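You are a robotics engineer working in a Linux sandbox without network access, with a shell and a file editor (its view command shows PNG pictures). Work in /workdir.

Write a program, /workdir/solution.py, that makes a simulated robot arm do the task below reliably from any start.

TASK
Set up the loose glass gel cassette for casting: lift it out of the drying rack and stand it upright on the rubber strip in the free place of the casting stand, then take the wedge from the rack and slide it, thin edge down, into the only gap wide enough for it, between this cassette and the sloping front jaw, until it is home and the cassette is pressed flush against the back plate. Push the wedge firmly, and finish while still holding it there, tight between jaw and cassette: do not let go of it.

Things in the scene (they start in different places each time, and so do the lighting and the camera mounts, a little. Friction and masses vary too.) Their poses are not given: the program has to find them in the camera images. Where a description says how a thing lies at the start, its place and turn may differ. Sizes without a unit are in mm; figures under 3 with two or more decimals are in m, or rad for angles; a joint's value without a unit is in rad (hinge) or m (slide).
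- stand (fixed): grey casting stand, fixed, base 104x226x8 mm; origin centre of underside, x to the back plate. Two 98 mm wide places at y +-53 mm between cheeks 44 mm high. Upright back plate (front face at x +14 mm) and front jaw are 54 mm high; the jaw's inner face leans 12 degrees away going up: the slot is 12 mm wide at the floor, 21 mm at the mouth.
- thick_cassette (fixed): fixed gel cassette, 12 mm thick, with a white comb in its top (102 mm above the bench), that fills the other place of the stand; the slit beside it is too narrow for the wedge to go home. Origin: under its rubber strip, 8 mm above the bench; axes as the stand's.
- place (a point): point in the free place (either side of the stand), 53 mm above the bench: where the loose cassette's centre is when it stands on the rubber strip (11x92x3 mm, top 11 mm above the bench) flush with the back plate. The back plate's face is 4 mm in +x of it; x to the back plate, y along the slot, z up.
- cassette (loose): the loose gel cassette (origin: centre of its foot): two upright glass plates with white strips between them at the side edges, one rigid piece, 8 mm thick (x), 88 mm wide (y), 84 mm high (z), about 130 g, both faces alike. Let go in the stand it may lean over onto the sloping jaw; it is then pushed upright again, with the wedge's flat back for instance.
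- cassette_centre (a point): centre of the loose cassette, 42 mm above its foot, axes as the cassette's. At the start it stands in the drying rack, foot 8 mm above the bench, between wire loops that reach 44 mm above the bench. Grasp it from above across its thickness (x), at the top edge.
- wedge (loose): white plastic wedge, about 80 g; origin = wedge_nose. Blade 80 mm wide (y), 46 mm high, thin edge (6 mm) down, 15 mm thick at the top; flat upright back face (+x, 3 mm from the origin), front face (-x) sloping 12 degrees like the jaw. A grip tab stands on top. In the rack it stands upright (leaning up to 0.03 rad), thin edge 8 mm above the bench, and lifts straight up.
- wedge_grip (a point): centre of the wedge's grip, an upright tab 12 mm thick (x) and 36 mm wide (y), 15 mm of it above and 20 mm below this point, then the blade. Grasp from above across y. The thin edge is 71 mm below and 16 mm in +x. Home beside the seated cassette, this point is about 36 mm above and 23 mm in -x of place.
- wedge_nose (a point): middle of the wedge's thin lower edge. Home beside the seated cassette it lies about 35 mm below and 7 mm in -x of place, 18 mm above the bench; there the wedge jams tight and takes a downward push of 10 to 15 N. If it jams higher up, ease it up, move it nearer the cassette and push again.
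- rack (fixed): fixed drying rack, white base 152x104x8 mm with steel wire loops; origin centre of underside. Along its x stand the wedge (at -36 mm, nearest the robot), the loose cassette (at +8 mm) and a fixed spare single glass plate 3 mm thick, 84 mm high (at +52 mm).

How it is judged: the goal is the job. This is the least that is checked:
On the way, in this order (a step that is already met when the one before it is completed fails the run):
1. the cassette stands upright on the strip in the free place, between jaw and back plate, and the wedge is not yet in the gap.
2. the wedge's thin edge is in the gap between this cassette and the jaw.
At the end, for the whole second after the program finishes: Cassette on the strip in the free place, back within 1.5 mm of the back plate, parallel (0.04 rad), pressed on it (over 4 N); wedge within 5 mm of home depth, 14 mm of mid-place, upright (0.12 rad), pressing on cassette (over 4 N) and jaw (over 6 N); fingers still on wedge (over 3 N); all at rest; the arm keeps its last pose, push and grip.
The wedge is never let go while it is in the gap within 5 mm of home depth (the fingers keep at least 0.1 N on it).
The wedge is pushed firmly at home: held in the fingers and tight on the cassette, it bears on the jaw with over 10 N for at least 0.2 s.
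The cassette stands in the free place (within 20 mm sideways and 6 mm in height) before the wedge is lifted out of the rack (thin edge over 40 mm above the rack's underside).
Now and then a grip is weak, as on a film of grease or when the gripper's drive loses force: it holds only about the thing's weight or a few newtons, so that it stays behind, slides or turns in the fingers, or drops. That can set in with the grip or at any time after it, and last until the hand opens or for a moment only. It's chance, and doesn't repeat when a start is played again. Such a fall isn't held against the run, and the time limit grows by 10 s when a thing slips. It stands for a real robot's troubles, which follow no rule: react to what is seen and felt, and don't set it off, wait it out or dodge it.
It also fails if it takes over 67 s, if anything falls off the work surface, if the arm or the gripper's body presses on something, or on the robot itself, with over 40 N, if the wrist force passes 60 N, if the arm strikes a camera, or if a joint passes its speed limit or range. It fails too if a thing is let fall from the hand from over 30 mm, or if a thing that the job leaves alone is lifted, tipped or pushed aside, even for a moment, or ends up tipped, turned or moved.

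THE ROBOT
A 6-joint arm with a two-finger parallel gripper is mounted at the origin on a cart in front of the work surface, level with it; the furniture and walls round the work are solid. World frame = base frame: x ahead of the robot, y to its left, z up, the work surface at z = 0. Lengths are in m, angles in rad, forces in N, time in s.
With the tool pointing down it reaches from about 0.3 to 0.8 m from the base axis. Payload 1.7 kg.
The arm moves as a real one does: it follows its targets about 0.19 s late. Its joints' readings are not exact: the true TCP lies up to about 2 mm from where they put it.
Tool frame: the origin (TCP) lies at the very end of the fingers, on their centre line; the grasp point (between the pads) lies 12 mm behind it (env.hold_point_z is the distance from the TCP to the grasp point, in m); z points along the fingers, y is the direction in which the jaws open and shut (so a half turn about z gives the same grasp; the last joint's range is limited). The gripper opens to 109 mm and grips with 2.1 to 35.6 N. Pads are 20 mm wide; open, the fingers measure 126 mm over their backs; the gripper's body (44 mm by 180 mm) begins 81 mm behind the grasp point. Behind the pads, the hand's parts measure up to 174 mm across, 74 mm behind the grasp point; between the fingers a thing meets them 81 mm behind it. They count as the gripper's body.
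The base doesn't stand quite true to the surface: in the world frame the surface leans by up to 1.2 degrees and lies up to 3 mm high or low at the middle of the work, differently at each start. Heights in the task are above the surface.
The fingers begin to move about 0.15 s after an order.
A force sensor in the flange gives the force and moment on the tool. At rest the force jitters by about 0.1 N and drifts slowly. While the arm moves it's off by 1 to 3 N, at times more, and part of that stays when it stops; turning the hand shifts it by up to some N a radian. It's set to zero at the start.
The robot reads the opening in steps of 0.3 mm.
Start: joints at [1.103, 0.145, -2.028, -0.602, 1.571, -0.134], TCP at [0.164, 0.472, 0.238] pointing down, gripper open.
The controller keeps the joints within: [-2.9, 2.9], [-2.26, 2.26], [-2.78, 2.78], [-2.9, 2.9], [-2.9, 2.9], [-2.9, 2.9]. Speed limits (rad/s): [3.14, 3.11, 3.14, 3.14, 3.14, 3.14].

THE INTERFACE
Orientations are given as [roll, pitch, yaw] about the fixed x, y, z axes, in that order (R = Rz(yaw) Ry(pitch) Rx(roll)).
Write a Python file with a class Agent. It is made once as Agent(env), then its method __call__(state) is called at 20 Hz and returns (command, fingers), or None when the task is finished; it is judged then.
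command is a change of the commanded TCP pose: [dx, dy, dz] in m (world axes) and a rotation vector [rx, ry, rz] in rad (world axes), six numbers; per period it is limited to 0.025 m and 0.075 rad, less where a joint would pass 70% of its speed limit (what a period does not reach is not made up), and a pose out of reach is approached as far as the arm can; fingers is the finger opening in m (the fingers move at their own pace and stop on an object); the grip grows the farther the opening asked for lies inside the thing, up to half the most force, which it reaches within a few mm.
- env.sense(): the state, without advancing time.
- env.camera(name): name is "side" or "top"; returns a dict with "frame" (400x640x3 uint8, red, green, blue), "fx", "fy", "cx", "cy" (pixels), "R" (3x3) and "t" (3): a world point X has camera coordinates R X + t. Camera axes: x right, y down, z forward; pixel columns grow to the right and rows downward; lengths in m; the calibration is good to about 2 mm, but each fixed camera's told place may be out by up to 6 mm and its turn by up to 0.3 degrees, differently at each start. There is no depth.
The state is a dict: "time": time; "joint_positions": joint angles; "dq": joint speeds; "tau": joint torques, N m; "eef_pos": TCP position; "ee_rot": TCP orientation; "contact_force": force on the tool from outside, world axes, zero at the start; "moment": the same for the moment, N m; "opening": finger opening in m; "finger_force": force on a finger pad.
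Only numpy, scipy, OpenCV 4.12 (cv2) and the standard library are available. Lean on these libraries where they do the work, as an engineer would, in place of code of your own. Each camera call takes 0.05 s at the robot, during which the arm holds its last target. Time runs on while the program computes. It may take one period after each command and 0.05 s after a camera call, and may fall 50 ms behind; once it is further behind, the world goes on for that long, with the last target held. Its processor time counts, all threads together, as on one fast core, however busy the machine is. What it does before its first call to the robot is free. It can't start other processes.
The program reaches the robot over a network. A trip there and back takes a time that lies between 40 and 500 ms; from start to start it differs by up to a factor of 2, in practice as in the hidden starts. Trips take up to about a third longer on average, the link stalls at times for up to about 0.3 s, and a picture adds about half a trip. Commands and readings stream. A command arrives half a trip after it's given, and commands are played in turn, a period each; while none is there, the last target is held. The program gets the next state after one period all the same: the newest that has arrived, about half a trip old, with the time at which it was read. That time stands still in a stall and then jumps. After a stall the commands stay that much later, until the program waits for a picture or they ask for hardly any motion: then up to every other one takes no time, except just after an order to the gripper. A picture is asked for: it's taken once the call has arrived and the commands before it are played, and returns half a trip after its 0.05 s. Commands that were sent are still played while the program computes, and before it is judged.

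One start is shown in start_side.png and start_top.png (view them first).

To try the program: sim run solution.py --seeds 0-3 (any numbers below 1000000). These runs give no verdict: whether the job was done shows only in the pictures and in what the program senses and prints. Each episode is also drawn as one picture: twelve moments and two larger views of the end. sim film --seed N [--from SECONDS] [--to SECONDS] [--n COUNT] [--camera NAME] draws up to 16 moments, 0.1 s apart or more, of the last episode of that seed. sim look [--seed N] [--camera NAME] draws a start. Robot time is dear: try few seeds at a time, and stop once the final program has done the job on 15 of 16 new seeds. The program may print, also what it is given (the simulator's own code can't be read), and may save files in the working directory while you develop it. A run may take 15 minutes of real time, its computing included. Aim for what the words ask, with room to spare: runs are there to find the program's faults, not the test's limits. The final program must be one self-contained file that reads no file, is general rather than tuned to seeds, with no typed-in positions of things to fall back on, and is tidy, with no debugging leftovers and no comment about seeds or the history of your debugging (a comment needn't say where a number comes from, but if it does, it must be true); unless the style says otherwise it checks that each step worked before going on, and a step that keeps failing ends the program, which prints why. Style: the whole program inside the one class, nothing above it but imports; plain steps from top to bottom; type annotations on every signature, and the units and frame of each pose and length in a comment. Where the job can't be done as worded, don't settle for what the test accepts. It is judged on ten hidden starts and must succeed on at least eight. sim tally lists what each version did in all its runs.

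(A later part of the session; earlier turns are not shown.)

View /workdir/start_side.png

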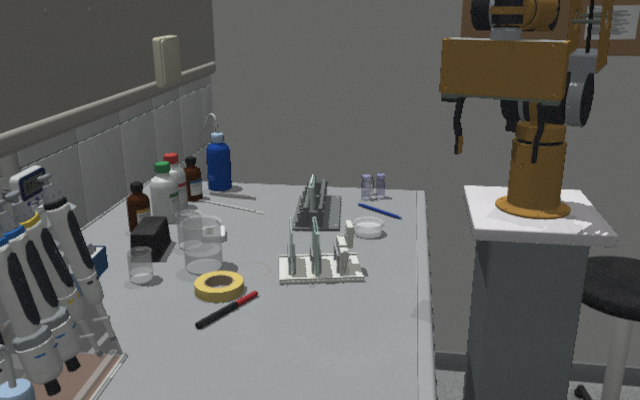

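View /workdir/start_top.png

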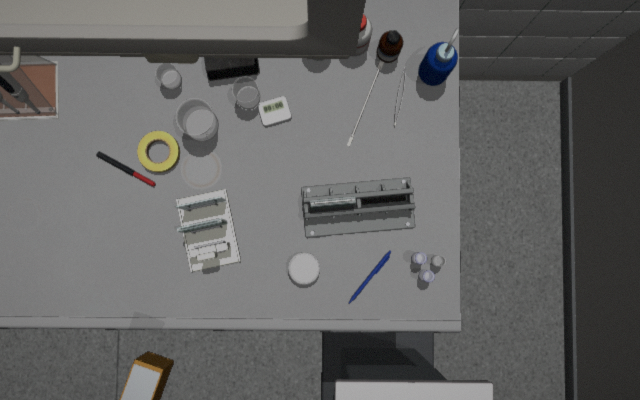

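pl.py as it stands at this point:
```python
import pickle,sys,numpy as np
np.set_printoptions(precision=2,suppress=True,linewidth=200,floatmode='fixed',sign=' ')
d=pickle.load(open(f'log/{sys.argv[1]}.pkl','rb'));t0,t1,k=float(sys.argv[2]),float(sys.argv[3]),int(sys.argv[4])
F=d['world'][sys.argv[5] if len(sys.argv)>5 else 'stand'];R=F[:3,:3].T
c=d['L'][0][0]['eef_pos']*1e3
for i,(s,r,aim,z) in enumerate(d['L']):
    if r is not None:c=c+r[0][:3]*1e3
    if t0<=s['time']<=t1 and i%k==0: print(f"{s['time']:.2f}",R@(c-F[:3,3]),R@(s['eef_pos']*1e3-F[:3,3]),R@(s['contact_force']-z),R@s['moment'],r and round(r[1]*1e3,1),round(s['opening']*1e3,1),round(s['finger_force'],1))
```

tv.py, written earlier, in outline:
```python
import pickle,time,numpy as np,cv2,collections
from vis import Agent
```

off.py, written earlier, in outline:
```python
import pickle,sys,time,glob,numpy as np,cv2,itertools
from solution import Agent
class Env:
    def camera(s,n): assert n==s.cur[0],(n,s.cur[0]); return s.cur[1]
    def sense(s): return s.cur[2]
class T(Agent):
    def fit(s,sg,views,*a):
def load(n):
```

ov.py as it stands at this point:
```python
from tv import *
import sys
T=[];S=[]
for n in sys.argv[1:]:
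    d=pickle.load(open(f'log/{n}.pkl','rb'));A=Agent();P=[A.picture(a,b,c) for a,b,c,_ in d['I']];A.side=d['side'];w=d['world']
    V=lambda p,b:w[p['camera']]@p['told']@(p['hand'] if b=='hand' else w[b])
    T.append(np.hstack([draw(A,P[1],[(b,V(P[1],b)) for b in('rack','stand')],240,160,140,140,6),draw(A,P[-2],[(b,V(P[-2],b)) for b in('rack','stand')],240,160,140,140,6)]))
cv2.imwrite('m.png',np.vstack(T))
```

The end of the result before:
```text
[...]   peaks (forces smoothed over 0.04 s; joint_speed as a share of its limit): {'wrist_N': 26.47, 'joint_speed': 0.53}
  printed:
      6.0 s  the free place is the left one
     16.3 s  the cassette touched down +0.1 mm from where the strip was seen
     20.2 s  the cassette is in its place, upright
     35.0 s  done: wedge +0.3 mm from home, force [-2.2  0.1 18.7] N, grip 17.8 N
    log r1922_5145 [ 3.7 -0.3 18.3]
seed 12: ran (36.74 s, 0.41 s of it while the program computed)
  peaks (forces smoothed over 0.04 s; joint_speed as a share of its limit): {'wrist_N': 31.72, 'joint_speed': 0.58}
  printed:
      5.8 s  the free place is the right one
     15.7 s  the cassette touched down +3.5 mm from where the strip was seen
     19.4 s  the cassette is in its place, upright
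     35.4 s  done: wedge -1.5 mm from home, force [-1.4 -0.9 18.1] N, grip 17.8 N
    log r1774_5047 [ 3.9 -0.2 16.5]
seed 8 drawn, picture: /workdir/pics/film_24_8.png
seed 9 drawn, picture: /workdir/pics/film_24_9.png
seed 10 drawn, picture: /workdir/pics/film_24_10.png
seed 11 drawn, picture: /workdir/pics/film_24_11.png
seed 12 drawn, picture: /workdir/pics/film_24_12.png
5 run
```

```bash
cd /workdir; cat > pk.py <<'E'
import pickle,sys,glob,numpy as np
np.set_printoptions(precision=1,suppress=True)
for n in sys.argv[1:] or sorted(glob.glob('log/r*.pkl')):
    d=pickle.load(open(n,'rb'));t=np.array([l[0]['time'] for l in d['L']]);f=np.array([np.linalg.norm(l[0]['contact_force']-l[3]) for l in d['L']])
    on=f>8;seg=np.split(np.arange(len(f)),np.where(np.diff(on))[0]+1)
    print(n,[(round(float(t[s[f[s].argmax()]]),1),round(f[s].max())) for s in seg if on[s[0]]])
E
python3 pk.py; python3 pl.py r2102_4898 14.6 17 2; echo; python3 pl.py r1774_5047 14.4 16.4 2; echo; python3 pl.py r1774_5047 29 36 4;  python3 off.py
```

```text
log/r1774_5047.pkl [(15.9, 15), (31.9, 32), (32.6, 9), (33.5, 27)]
log/r1884_4892.pkl [(9.6, 9), (16.7, 12), (23.0, 8), (32.3, 24), (33.6, 28)]
log/r1922_5145.pkl [(16.4, 13), (23.1, 10), (31.8, 28), (32.5, 9), (33.1, 28)]
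log/r1982_4998.pkl [(8.7, 8), (15.9, 13), (18.9, 8), (19.6, 9), (19.9, 9), (20.1, 9), (20.7, 8), (20.9, 8), (21.1, 8), (22.1, 9), (31.1, 18), (32.8, 19)]
log/r2068_5057.pkl [(16.5, 13), (31.7, 25), (32.9, 21)]
log/r2102_4898.pkl [(16.2, 10), (22.9, 9), (32.8, 40), (33.7, 10), (34.5, 33)]
14.67 [  4.67 -53.22  85.78] [  3.68 -53.31  93.23] [ 0.81  0.95  0.61] [-0.01 -0.01  0.00] 0.0 7.9 17.8
14.77 [  5.06 -53.22  83.78] [  3.81 -53.38  91.18] [ 0.03  0.89 -0.12] [-0.02  0.02  0.02] 0.0 7.9 17.8
14.88 [  5.45 -53.22  81.78] [  3.89 -53.46  88.79] [ 0.02  0.30  0.05] [-0.01 -0.00  0.00] 0.0 7.9 17.8
14.97 [  5.85 -53.22  79.78] [  3.96 -53.48  86.58] [-0.34  0.29  0.23] [-0.02  0.01  0.02] 0.0 7.9 17.8
15.07 [  6.24 -53.22  77.78] [  4.13 -53.10  84.56] [-0.32  1.06  0.48] [-0.02 -0.00  0.01] 0.0 7.9 17.8
15.18 [  6.63 -53.22  75.78] [  4.30 -52.63  82.14] [-0.71  0.86 -0.02] [-0.03 -0.02  0.02] 0.0 7.9 17.8
15.27 [  7.02 -53.22  73.78] [  4.40 -52.35  80.08] [-0.27  0.20 -0.17] [-0.01  0.01 -0.01] 0.0 7.9 17.8
15.38 [  7.41 -53.22  71.78] [  5.28 -52.44  78.24] [ 0.14  1.04  0.33] [-0.00  0.00 -0.01] 0.0 7.9 17.8
15.47 [  7.80 -53.22  69.78] [  6.17 -52.64  76.82] [-0.11  0.45  1.04] [-0.02 -0.00  0.00] 0.0 7.9 17.8
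15.57 [  7.80 -53.22  69.38] [  6.83 -52.72  75.01] [-0.37  1.18  0.84] [-0.01 -0.02  0.00] 0.0 7.9 17.8
15.67 [  7.80 -53.22  68.98] [  7.36 -52.78  73.11] [ 0.41  0.83  0.24] [-0.01 -0.00  0.02] 0.0 7.9 17.8
15.77 [  7.80 -53.22  68.58] [  7.69 -52.78  71.31] [ 0.15  1.09  0.34] [ 0.00 -0.00  0.03] 0.0 7.9 17.8
15.86 [  7.80 -53.22  68.58] [  8.14 -53.01  70.82] [-3.31  0.51  5.70] [ 0.07  0.79  0.14] 0.0 7.9 17.9
15.97 [  7.80 -53.22  68.58] [  8.42 -53.16  70.71] [-4.01  0.27  7.56] [ 0.07  0.99  0.16] 0.0 7.9 17.9
16.07 [  7.80 -53.22  68.58] [  8.64 -53.27  70.63] [-4.50  0.14  8.82] [ 0.04  1.08  0.14] 25.9 7.9 17.9
16.17 [  7.80 -53.22  68.58] [  8.74 -53.31  70.60] [-4.63 -0.03  9.04] [ 0.06  1.11  0.15] 25.9 7.9 17.9
16.27 [  7.80 -53.22  68.58] [  8.76 -53.32  70.59] [-4.81 -0.31  9.08] [ 0.06  1.12  0.16] 25.9 7.9 17.9
16.37 [  7.80 -53.22  68.58] [  8.78 -53.12  70.42] [-0.41  0.37  1.70] [-0.03  0.02  0.02] 25.9 10.5 0.0
16.47 [  7.81 -53.21  69.41] [  8.62 -52.95  69.89] [-0.00  0.29  1.44] [-0.01  0.01  0.02] 25.9 22.5 0.0
16.57 [  7.85 -53.12  75.81] [  8.56 -52.90  69.69] [ 0.31  0.35  1.69] [-0.00 -0.00  0.01] 25.9 25.6 0.0
16.67 [  7.93 -52.96  87.35] [  8.57 -52.91  69.70] [ 0.19  0.49  1.44] [-0.03 -0.00  0.02] 25.9 25.9 0.0
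16.77 [  8.03 -52.76 101.74] [  8.54 -52.90  69.79] [ 0.07  0.44  1.24] [-0.02 -0.02  0.02] 25.9 25.9 0.0
16.79 [  8.13 -52.56 116.12] [  8.41 -52.84  69.93] [ 0.36  0.09  1.36] [-0.02 -0.02  0.01] 25.9 25.9 0.0
16.97 [  8.21 -52.39 127.66] [  7.63 -52.29  82.64] [ 0.75 -0.09  0.21] [-0.02  0.03  0.02] 25.9 25.9 0.0

14.45 [  5.63 -53.40  81.84] [  4.24 -53.08  90.18] [-0.11 -0.10  0.31] [ 0.06  0.00  0.04] 0.0 7.9 17.8
14.55 [  6.03 -53.40  79.84] [  4.35 -53.07  87.99] [-0.33 -0.22 -0.51] [ 0.03 -0.03  0.04] 0.0 7.9 17.8
14.65 [  6.42 -53.40  77.84] [  4.47 -53.06  85.81] [ 0.15  0.73  0.41] [ 0.01  0.01  0.01] 0.0 7.9 17.8
14.74 [  6.81 -53.40  75.84] [  4.56 -53.05  83.81] [ 0.32  0.20  0.68] [ 0.03  0.02  0.03] 0.0 7.9 17.8
14.85 [  7.20 -53.40  73.84] [  4.64 -53.04  81.42] [-0.34 -0.13  0.80] [ 0.05  0.01  0.03] 0.0 7.9 17.8
14.95 [  7.59 -53.40  71.84] [  4.68 -53.01  79.20] [-0.40 -0.54  0.32] [ 0.06  0.01  0.03] 0.0 7.9 17.8
15.05 [  7.98 -53.40  69.84] [  5.54 -53.10  77.50] [-0.59 -0.26  0.28] [ 0.03  0.00  0.04] 0.0 7.9 17.8
15.14 [  7.98 -53.40  69.44] [  6.46 -53.21  76.07] [-0.57  0.18  0.01] [ 0.02 -0.04  0.02] 0.0 7.9 17.8
15.25 [  7.98 -53.40  69.04] [  7.18 -53.28  74.11] [-0.94 -0.20 -0.36] [ 0.05 -0.05  0.03] 0.0 7.9 17.8
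15.35 [  7.98 -53.40  68.64] [  7.68 -53.31  72.21] [-0.30 -0.69  0.28] [ 0.06 -0.01  0.02] 0.0 7.9 17.8
15.44 [  7.98 -53.40  68.44] [  8.15 -53.40  71.14] [-2.43 -0.02  6.59] [-0.11  0.71  0.03] 0.0 7.9 17.8
15.55 [  7.98 -53.40  68.44] [  8.68 -53.45  71.12] [-4.88  0.67  9.87] [ 0.13  1.23  0.01] 0.0 7.9 17.9
15.65 [  7.98 -53.40  68.44] [  8.99 -53.46  71.10] [-5.41  1.35 11.83] [ 0.19  1.35 -0.00] 0.0 7.9 18.0
15.74 [  7.98 -53.40  68.44] [  9.23 -53.46  71.10] [-6.21  1.30 13.07] [ 0.18  1.42 -0.00] 25.9 8.2 18.1
15.84 [  7.98 -53.40  68.44] [  9.33 -53.47  71.09] [-6.39  1.37 13.34] [ 0.26  1.48 -0.01] 25.9 8.2 18.2
15.95 [  7.98 -53.40  68.44] [  9.37 -53.47  71.10] [-6.48  1.53 13.29] [ 0.27  1.47  0.02] 25.9 8.2 18.2
16.05 [  7.98 -53.40  68.44] [  9.07 -53.45  70.34] [-0.57 -0.03  1.47] [ 0.03  0.00  0.02] 25.9 16.6 0.0
16.15 [  8.01 -53.44  71.64] [  8.86 -53.41  69.76] [-0.45 -0.07  2.02] [ 0.05  0.01  0.00] 25.9 24.8 0.0
16.25 [  8.09 -53.56  80.50] [  8.82 -53.40  69.67] [-0.18  0.02  2.23] [ 0.04  0.00  0.02] 25.9 25.9 0.0
16.35 [  8.20 -53.72  92.99] [  8.84 -53.41  69.68] [-0.26  0.00  2.24] [ 0.03  0.01  0.02] 25.9 25.9 0.0

29.15 [-12.74 -53.41  73.66] [-13.12 -53.10  76.68] [ 2.05 -0.54  1.67] [-0.03 -0.34  0.00] 0.0 35.8 17.8
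29.36 [-12.55 -53.41  73.02] [-12.83 -53.12  75.05] [ 3.57 -0.44  3.13] [-0.06 -0.72  0.03] 0.0 35.8 17.8
29.56 [-12.38 -53.41  72.38] [-12.63 -53.19  74.23] [ 3.08  0.20  2.56] [-0.05 -0.72  0.04] 0.0 35.8 17.8
29.76 [-12.22 -53.41  71.74] [-12.42 -53.26  73.47] [ 2.67 -0.33  2.03] [-0.05 -0.57  0.04] 0.0 35.8 17.8
29.96 [-12.06 -53.41  71.10] [-12.25 -53.27  72.78] [ 2.54 -0.56  2.01] [-0.06 -0.49  0.04] 0.0 35.8 17.8
30.16 [-11.92 -53.41  70.46] [-12.10 -53.28  72.13] [ 2.31 -0.48  1.40] [-0.07 -0.41  0.03] 0.0 35.8 17.8
30.36 [-11.79 -53.41  69.82] [-11.96 -53.29  71.57] [ 1.92 -0.49  1.09] [-0.08 -0.36  0.07] 0.0 35.8 17.8
30.56 [-11.69 -53.41  69.18] [-11.82 -53.31  70.99] [ 1.40 -0.62  0.87] [-0.09 -0.32  0.09] 0.0 35.8 17.8
30.76 [-11.61 -53.41  68.54] [-11.67 -53.33  70.37] [ 1.32 -0.35  1.45] [-0.06 -0.28  0.09] 0.0 35.8 17.8
30.95 [-11.53 -53.41  67.90] [-11.55 -53.34  69.78] [ 1.12 -0.08  1.21] [-0.09 -0.25  0.08] 0.0 35.8 17.8
31.16 [-11.46 -53.41  67.26] [-11.39 -53.13  69.19] [ 1.25 -0.54  1.39] [-0.15 -0.15  0.03] 0.0 35.8 17.8
31.36 [-11.39 -53.41  66.62] [-11.18 -53.05  68.72] [ 0.21 -0.84  3.71] [-0.05  0.11  0.02] 0.0 35.8 17.8
31.55 [-11.96 -53.41  66.20] [-11.10 -53.06  68.58] [-12.90   0.41  16.17] [ 0.18  2.63  0.03] 0.0 35.8 17.8
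31.76 [-12.48 -53.41  66.30] [-10.98 -53.07  68.50] [-19.99   1.24  22.29] [ 0.39  4.01  0.05] 0.0 35.8 17.8
31.95 [-12.98 -53.38  66.45] [-10.86 -53.08  68.47] [-22.65   1.60  23.02] [ 0.52  4.46  0.03] 0.0 35.8 17.8
32.16 [-13.59 -53.36  66.44] [-10.88 -53.07  68.49] [-15.30   1.03  15.37] [ 0.38  3.07  0.03] 0.0 35.8 17.8
32.36 [-14.37 -53.36  66.06] [-10.89 -53.07  68.51] [-7.55 -0.39  8.23] [ 0.22  1.62  0.02] 0.0 35.8 17.8
32.56 [-14.44 -53.37  65.43] [-10.94 -53.06  68.55] [ 6.51 -1.39 -4.15] [-0.07 -1.04  0.05] 0.0 35.8 17.8
32.75 [-14.10 -53.39  64.95] [-10.96 -53.03  68.67] [ 8.63 -0.64 -2.94] [-0.05 -1.41  0.04] 0.0 35.8 17.8
32.96 [-13.78 -53.39  64.31] [-10.95 -53.03  68.68] [ 3.97 -0.18  4.94] [ 0.04 -0.51  0.04] 0.0 35.8 17.8
33.16 [-14.02 -53.39  63.87] [-10.87 -53.05  68.52] [-0.92 -0.31 13.26] [ 0.11  0.48 -0.01] 0.0 35.8 17.8
33.36 [-14.37 -53.39  63.94] [-10.78 -53.06  68.42] [-9.71  0.23 21.81] [ 0.30  2.07  0.00] 0.0 35.8 17.8
33.56 [-14.74 -53.39  64.19] [-10.77 -53.06  68.41] [-9.54  0.17 23.20] [ 0.33  2.06  0.01] 0.0 35.8 17.8
33.76 [-14.95 -53.39  64.25] [-10.79 -53.06  68.43] [-3.35 -0.63 17.87] [ 0.21  0.95  0.02] 0.0 35.8 17.8
33.96 [-14.99 -53.39  64.18] [-10.80 -53.06  68.45] [ 1.43 -0.92 13.17] [ 0.10 -0.01  0.03] 0.0 35.8 17.8
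34.15 [-15.14 -53.40  63.85] [-10.80 -53.05  68.45] [ 2.84 -1.11 11.75] [ 0.06 -0.24  0.02] 0.0 35.8 17.8
34.36 [-15.28 -53.41  63.44] [-10.80 -53.06  68.46] [ 2.53 -1.03 12.06] [ 0.08 -0.22  0.02] 0.0 35.8 17.8
34.55 [-15.39 -53.42  63.26] [-10.78 -53.07  68.43] [-0.03 -0.84 15.65] [ 0.13  0.27  0.02] 0.0 35.8 17.8
34.76 [-15.39 -53.42  63.26] [-10.76 -53.06  68.42] [-1.52 -0.85 18.08] [ 0.15  0.58 -0.03] 0.0 35.8 17.8
34.95 [-15.39 -53.42  63.26] [-10.76 -53.06  68.42] [-1.35 -0.90 18.12] [ 0.17  0.55 -0.01] 0.0 35.8 17.8
35.16 [-15.39 -53.42  63.26] [-10.76 -53.07  68.42] [-1.40 -0.85 18.08] [ 0.16  0.54 -0.04] 0.0 35.8 17.8
35.35 [-15.39 -53.42  63.26] [-10.76 -53.07  68.41] [-1.38 -0.85 18.12] [ 0.17  0.55 -0.02] None 35.8 17.8
log/r1774_5047.pkl 0.15 -0.3 [-11.45 -10.39] [0.93 0.99 0.64 0.74 0.49 0.79 0.82 0.82] [ 0. -0.  0.] [ 0.  0. -0.] [ 0.24 -0.42] [0.61 0.44]
log/r1884_4892.pkl 0.15 -0.0 [ 5.36 16.5 ] [0.97 0.97 0.46 0.34 0.68 0.73 0.84 0.75] [ 0.  0. -0.] [ 0.  0. -0.] [ 0.8  -2.68] [0.72 0.35]
log/r1922_5145.pkl 0.14 -3.9 [-5.83 -1.98] [0.92 0.9  0.31 0.36 0.5  0.86 0.72 0.91] [-0.  0. -0.] [-0.  0.  0.] [-0.12 -0.9 ] [0.66 0.51]
log/r1982_4998.pkl 0.15 -1.7 [-0.87  8.35] [0.81 0.99 0.63 0.7  0.74 0.71 0.78 0.84] [0. 0. 0.] [-0.  0.  0.] [-0.03 -0.21] [0.28 0.54]
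log/r2068_5057.pkl 0.15 -2.5 [-5.03 14.93] [0.89 0.98 0.53 0.55 0.67 0.78 0.85 0.8 ] [-0.  0.  0.] [-0.  0. -0.] [0.44 0.79] [0.44 0.43]
log/r2102_4898.pkl 0.13 -2.0 [15.16 -3.83] [0.98 0.97 0.41 0.46 0.55 0.92 0.79 0.9 ] [0. 0. 0.] [0. 0. 0.] [ 0.53 -3.02] [0.58 0.53]
```

```bash
cd /workdir; python3 pl.py r1774_5047 8.0 10 1 rack; echo; python3 pl.py r1884_4892 8.8 10.2 1 rack; python3 - <<'E'
import pickle,glob,numpy as np
for n in sorted(glob.glob('/workdir/log/r*.pkl')):
    d=pickle.load(open(n,'rb'));print(n,[(round(l[0]['time'],2),round(l[0]['finger_force'],1)) for l in d['L'] if l[1] and l[1][1]==0 and .1<l[0]['finger_force']<17])
E
sed -i 's/^    T.append.*/    T.append(np.hstack([dr(A,[(p,b,A.scene["side"]@p["told"]@A.scene[b]) for b in("rack","stand")],70,6,(310,230)) for p in P[1:2]]))/; s/^from tv import \*/from off import *\ndr=draw/; s/^    d=pickle.*/    d,e,A,P=load(f"log\/{n}.pkl")/; s/np.vstack(T)/np.vstack([np.hstack(T[:2]),np.hstack(T[2:])])/' ov.py; python3 ov.py r1774_5047 r1884_4892 r2102_4898 r1922_5145
```

View /workdir/m.png

```text
8.00 [ 7.96 -0.81 63.82] [ 8.13 -0.49 64.60] [ 0.13  0.02  0.04] [ 0.04  0.00  0.03] 0.0 30.0 0.0
8.05 [ 7.96 -0.81 63.82] [ 8.13 -0.49 64.62] [ 0.23  0.01  0.06] [ 0.05  0.01  0.04] 0.0 30.0 0.0
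8.10 [ 7.96 -0.81 63.82] [ 8.13 -0.50 64.60] [ 0.05  0.15 -0.05] [ 0.04 -0.00  0.02] 0.0 30.0 0.0
8.15 [ 7.96 -0.81 63.82] [ 8.13 -0.50 64.60] [ 0.21  0.14  0.22] [ 0.03  0.01  0.01] 0.0 30.0 0.0
8.20 [ 7.96 -0.81 63.82] [ 8.12 -0.50 64.60] [ 0.27 -0.04 -0.09] [ 0.04  0.01  0.03] 0.0 29.4 0.0
8.25 [ 7.96 -0.81 63.82] [ 8.13 -0.50 64.60] [ 0.23  0.15  0.01] [ 0.03  0.02  0.02] 0.0 24.6 0.0
8.29 [ 7.96 -0.81 63.82] [ 8.12 -0.49 64.61] [ 0.16  0.24  0.09] [ 0.05  0.01  0.01] 0.0 19.2 0.0
8.35 [ 7.96 -0.81 63.82] [ 8.12 -0.50 64.60] [ 0.22  0.12  0.17] [ 0.03  0.02  0.02] 0.0 10.5 0.0
8.39 [ 7.96 -0.81 64.63] [ 8.16 -0.52 64.59] [ 0.66 -0.41 -1.17] [ 0.01  0.05  0.02] 0.0 7.9 17.8
8.45 [ 7.96 -0.81 67.06] [ 8.16 -0.52 64.60] [ 0.57  0.17 -1.03] [ 0.03 -0.00  0.03] 0.0 7.9 17.8
8.50 [ 7.96 -0.81 71.03] [ 8.14 -0.51 64.59] [ 0.36  0.24 -1.32] [ 0.04 -0.00  0.03] 0.0 7.9 17.8
8.55 [ 7.96 -0.81 76.43] [ 8.15 -0.51 64.58] [ 0.22  0.24 -1.20] [ 0.04  0.00  0.02] 0.0 7.9 17.8
8.60 [ 7.96 -0.81 83.12] [ 8.15 -0.51 64.59] [ 0.44  0.08 -1.26] [ 0.05 -0.00  0.01] 0.0 7.9 17.8
8.64 [ 7.96 -0.81 90.91] [ 8.15 -0.51 64.59] [ 0.60  0.12 -1.28] [ 0.02 -0.00  0.01] 0.0 7.9 17.8
8.68 [ 7.96 -0.81 99.60] [ 8.14 -0.51 64.60] [ 0.29  0.33 -1.64] [ 0.04 -0.00  0.02] 0.0 7.9 17.8
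8.74 [  7.96  -0.81 108.94] [ 7.96 -0.70 65.49] [ 0.93  1.08 -1.99] [ 0.04 -0.02  0.01] 0.0 7.9 17.8
8.80 [  7.96  -0.81 118.68] [ 7.07 -1.45 68.24] [ 0.56  0.37 -3.05] [ 0.01  0.01  0.02] 0.0 7.9 17.8
8.85 [  7.96  -0.81 128.55] [ 6.75 -1.99 73.11] [ 2.45  0.59 -3.84] [ 0.07 -0.73 -0.06] 0.0 7.9 17.8
8.90 [  7.96  -0.81 138.30] [ 6.67 -2.27 79.90] [ 2.75 -0.13 -3.25] [-0.04 -0.79 -0.08] 0.0 7.9 17.8
8.95 [  7.96  -0.81 147.64] [ 6.86 -2.08 88.10] [ 1.29 -1.07 -3.05] [-0.00 -0.31 -0.02] 0.0 7.9 17.8
9.00 [  7.96  -0.81 156.32] [ 6.92 -1.84 96.84] [ 1.16  0.04 -2.61] [ 0.03 -0.11  0.00] 0.0 7.9 17.8
9.04 [  7.96  -0.81 164.12] [  6.91  -1.67 104.37] [ 1.14  0.66 -1.45] [ 0.02 -0.03 -0.00] 0.0 7.9 17.8
9.10 [  7.96  -0.81 170.80] [  6.94  -1.49 115.29] [ 0.98 -0.15 -1.92] [ 0.03  0.01  0.02] 0.0 7.9 17.8
9.13 [  8.11  -1.72 176.21] [  7.00  -1.39 121.66] [ 1.35 -0.31 -3.53] [ 0.03 -0.02  0.01] 0.0 7.9 17.8
9.20 [  8.57  -4.45 180.17] [  7.18  -1.21 134.43] [ 0.17 -0.54 -2.26] [ 0.01 -0.02  0.01] 0.0 7.9 17.8
9.25 [  9.32  -8.96 182.60] [  7.33  -1.10 143.70] [ 0.50 -0.05 -2.43] [ 0.03 -0.01  0.01] 0.0 7.9 17.8
9.29 [ 10.36 -15.21 183.41] [  7.43  -1.01 151.00] [ 0.73  1.17 -2.73] [ 0.00 -0.01  0.00] 0.0 7.9 17.8
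9.34 [ 11.68 -23.15 183.41] [  7.54  -1.03 159.02] [ 0.17  0.70 -2.11] [ 0.01 -0.06  0.03] 0.0 7.9 15.9
9.40 [ 13.26 -32.69 183.41] [  7.44  -1.27 167.10] [-0.02  0.44 -1.83] [ 0.03 -0.07  0.03] 0.0 7.9 12.4
9.44 [ 15.10 -43.75 183.41] [  6.92  -1.81 171.71] [-0.07  0.80 -1.62] [ 0.09  0.04  0.03] 0.0 7.9 17.8
9.49 [ 17.18 -56.22 183.41] [  6.96  -3.47 176.43] [-0.21  1.41 -2.01] [ 0.03  0.09  0.02] 0.0 7.9 17.8
9.55 [ 19.46 -69.98 183.41] [  9.08  -7.12 181.81] [ 0.64  1.04 -1.35] [ 0.10 -0.04  0.02] 0.0 7.9 17.8
9.60 [ 21.94 -84.89 183.41] [ 10.52 -13.31 183.79] [ 0.96  2.06 -0.86] [ 0.08 -0.03  0.00] 0.0 7.9 17.8
9.65 [  24.59 -100.81  183.41] [ 11.11 -22.25 183.31] [ 0.21  2.70 -1.30] [ 0.04 -0.02 -0.00] 0.0 7.9 17.8
9.70 [  27.38 -117.59  183.41] [ 11.90 -32.51 182.30] [ 0.84  0.26 -3.06] [ 0.04 -0.00  0.01] 0.0 7.9 17.8
9.74 [  30.29 -135.07  183.41] [ 13.34 -41.50 182.13] [ 1.41  1.15 -1.80] [ 0.04  0.03  0.00] 0.0 7.9 17.8
9.79 [  33.29 -153.08  183.41] [ 15.49 -53.27 182.27] [ 1.47  2.62 -2.28] [ 0.05  0.01 -0.00] 0.0 7.9 17.8
9.84 [  36.34 -171.44  183.41] [ 17.85 -66.28 182.47] [-0.09  2.21 -1.71] [ 0.06 -0.00  0.00] 0.0 7.9 17.8
9.89 [  39.42 -189.99  183.41] [ 20.40 -80.50 182.66] [ 0.11  0.45 -2.07] [ 0.05 -0.04 -0.02] 0.0 7.9 17.8
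9.95 [  42.51 -208.53  183.41] [ 23.57 -98.39 182.85] [ 0.34  1.62 -1.14] [-0.00 -0.05 -0.03] 0.0 7.9 17.8
10.00 [  45.56 -226.89  183.41] [  26.42 -114.68  182.99] [ 0.41  0.90 -0.38] [ 0.01 -0.01 -0.03] 0.0 7.9 17.8

8.82 [ 8.57 -3.14 63.81] [ 8.50 -2.70 64.50] [ 0.04 -0.07 -0.45] [-0.02 -0.02 -0.01] 0.0 30.0 0.0
8.88 [ 8.57 -3.14 63.81] [ 8.66 -2.61 64.67] [-0.20  0.06  0.16] [-0.02 -0.02 -0.02] 0.0 29.7 0.0
8.93 [ 8.57 -3.14 63.81] [ 8.69 -2.61 64.69] [-0.08  0.03 -0.10] [-0.02 -0.05 -0.03] 0.0 25.6 0.0
8.97 [ 8.57 -3.14 63.81] [ 8.70 -2.62 64.70] [-0.06 -0.17  0.05] [-0.02 -0.03 -0.00] 0.0 19.2 0.0
9.03 [ 8.57 -3.14 63.81] [ 8.70 -2.63 64.68] [ 0.21 -0.10  0.09] [-0.01 -0.04 -0.01] 0.0 11.8 0.0
9.07 [ 8.57 -3.14 64.62] [ 8.70 -2.63 64.68] [ 0.05 -0.01 -0.12] [-0.01  0.03 -0.01] 0.0 7.9 17.8
9.12 [ 8.57 -3.14 67.05] [ 8.71 -2.63 64.70] [-0.14 -0.42  0.17] [-0.01 -0.00 -0.01] 0.0 7.9 17.8
9.18 [ 8.57 -3.14 71.02] [ 8.70 -2.64 64.69] [-0.13 -0.30 -0.02] [ 0.02  0.03 -0.00] 0.0 7.9 17.8
9.21 [ 8.57 -3.14 76.43] [ 8.71 -2.63 64.69] [-0.17 -0.42  0.27] [ 0.01  0.01 -0.01] 0.0 7.9 17.8
9.27 [ 8.57 -3.14 83.12] [ 8.70 -2.63 64.68] [-0.16 -0.28  0.21] [-0.00  0.00 -0.02] 0.0 7.9 17.8
9.32 [ 8.57 -3.14 90.92] [ 8.70 -2.63 64.70] [ 0.08 -0.41  0.09] [-0.02  0.02 -0.02] 0.0 7.9 17.8
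9.37 [ 8.57 -3.14 99.61] [ 8.70 -2.63 64.69] [ 0.06 -0.18  0.13] [ 0.02  0.01  0.00] 0.0 7.9 17.8
9.43 [  8.57  -3.14 108.96] [ 8.68 -2.68 64.72] [-0.12 -0.46 -1.66] [-0.01 -0.01 -0.02] 0.0 7.9 17.8
9.47 [  8.57  -3.14 118.71] [ 8.43 -2.95 65.31] [ 0.12 -0.25 -2.32] [ 0.04 -0.04 -0.00] 0.0 7.9 17.8
9.51 [  8.57  -3.14 128.59] [ 7.97 -3.66 66.81] [ 5.12  1.38 -5.29] [ 0.58 -1.14 -0.08] 0.0 7.9 17.8
9.57 [  8.57  -3.14 138.34] [ 7.76 -4.82 72.38] [ 5.98 -0.18 -6.09] [ 0.03 -1.44 -0.06] 0.0 7.9 17.9
9.62 [  8.57  -3.14 147.69] [ 7.81 -5.06 78.77] [ 3.61  0.60 -4.41] [ 0.00 -1.20 -0.04] 0.0 7.9 17.8
9.67 [  8.57  -3.14 156.38] [ 7.95 -4.93 85.10] [ 3.04  0.20 -2.98] [ 0.01 -0.85 -0.06] 0.0 7.9 17.8
9.72 [  8.57  -3.14 164.18] [ 8.00 -4.70 94.77] [ 2.57 -0.43 -2.95] [ 0.03 -0.54 -0.06] 0.0 7.9 17.8
9.77 [  8.57  -3.14 170.87] [  7.91  -4.49 102.15] [-0.57 -0.73 -2.22] [ 0.04  0.02 -0.02] 0.0 7.9 17.8
9.82 [  9.07  -4.24 176.28] [  7.80  -4.39 112.84] [-1.52 -0.19 -2.17] [ 0.03  0.01 -0.03] 0.0 7.9 17.8
9.87 [ 10.56  -7.52 180.25] [  7.83  -4.25 120.80] [-0.91 -0.44 -2.20] [ 0.05  0.01 -0.03] 0.0 7.9 17.8
9.91 [ 13.03 -12.94 182.68] [  7.90  -4.07 128.83] [ 0.60 -0.32 -2.40] [ 0.02  0.00 -0.02] 0.0 7.9 17.8
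9.97 [ 16.41 -20.39 183.49] [  7.99  -3.80 139.85] [-0.50 -0.17 -2.25] [-0.01 -0.02 -0.00] 0.0 7.9 17.8
10.03 [ 20.67 -29.74 183.49] [  8.06  -3.57 150.20] [-0.60  0.33 -3.44] [ 0.02  0.01 -0.01] 0.0 7.9 17.8
10.07 [ 25.72 -40.85 183.49] [  8.16  -3.55 156.95] [-0.54 -1.23 -1.89] [ 0.03 -0.02 -0.02] 0.0 7.9 17.8
10.12 [ 31.48 -53.51 183.49] [  8.46  -3.98 164.13] [-0.81 -0.12 -1.51] [ 0.05  0.01 -0.01] 0.0 7.9 17.8
10.18 [ 37.85 -67.51 183.49] [  9.27  -5.73 170.92] [-0.54  0.44 -1.49] [ 0.08  0.03  0.00] 0.0 7.9 17.8
/workdir/log/r1774_5047.pkl [(9.34, 15.9), (9.4, 12.4)]
/workdir/log/r1884_4892.pkl [(12.22, 14.0), (12.26, 8.8), (22.56, 0.1)]
/workdir/log/r1922_5145.pkl [(22.68, 0.3)]
/workdir/log/r1982_4998.pkl []
/workdir/log/r2068_5057.pkl []
/workdir/log/r2102_4898.pkl [(22.53, 0.1)]
```

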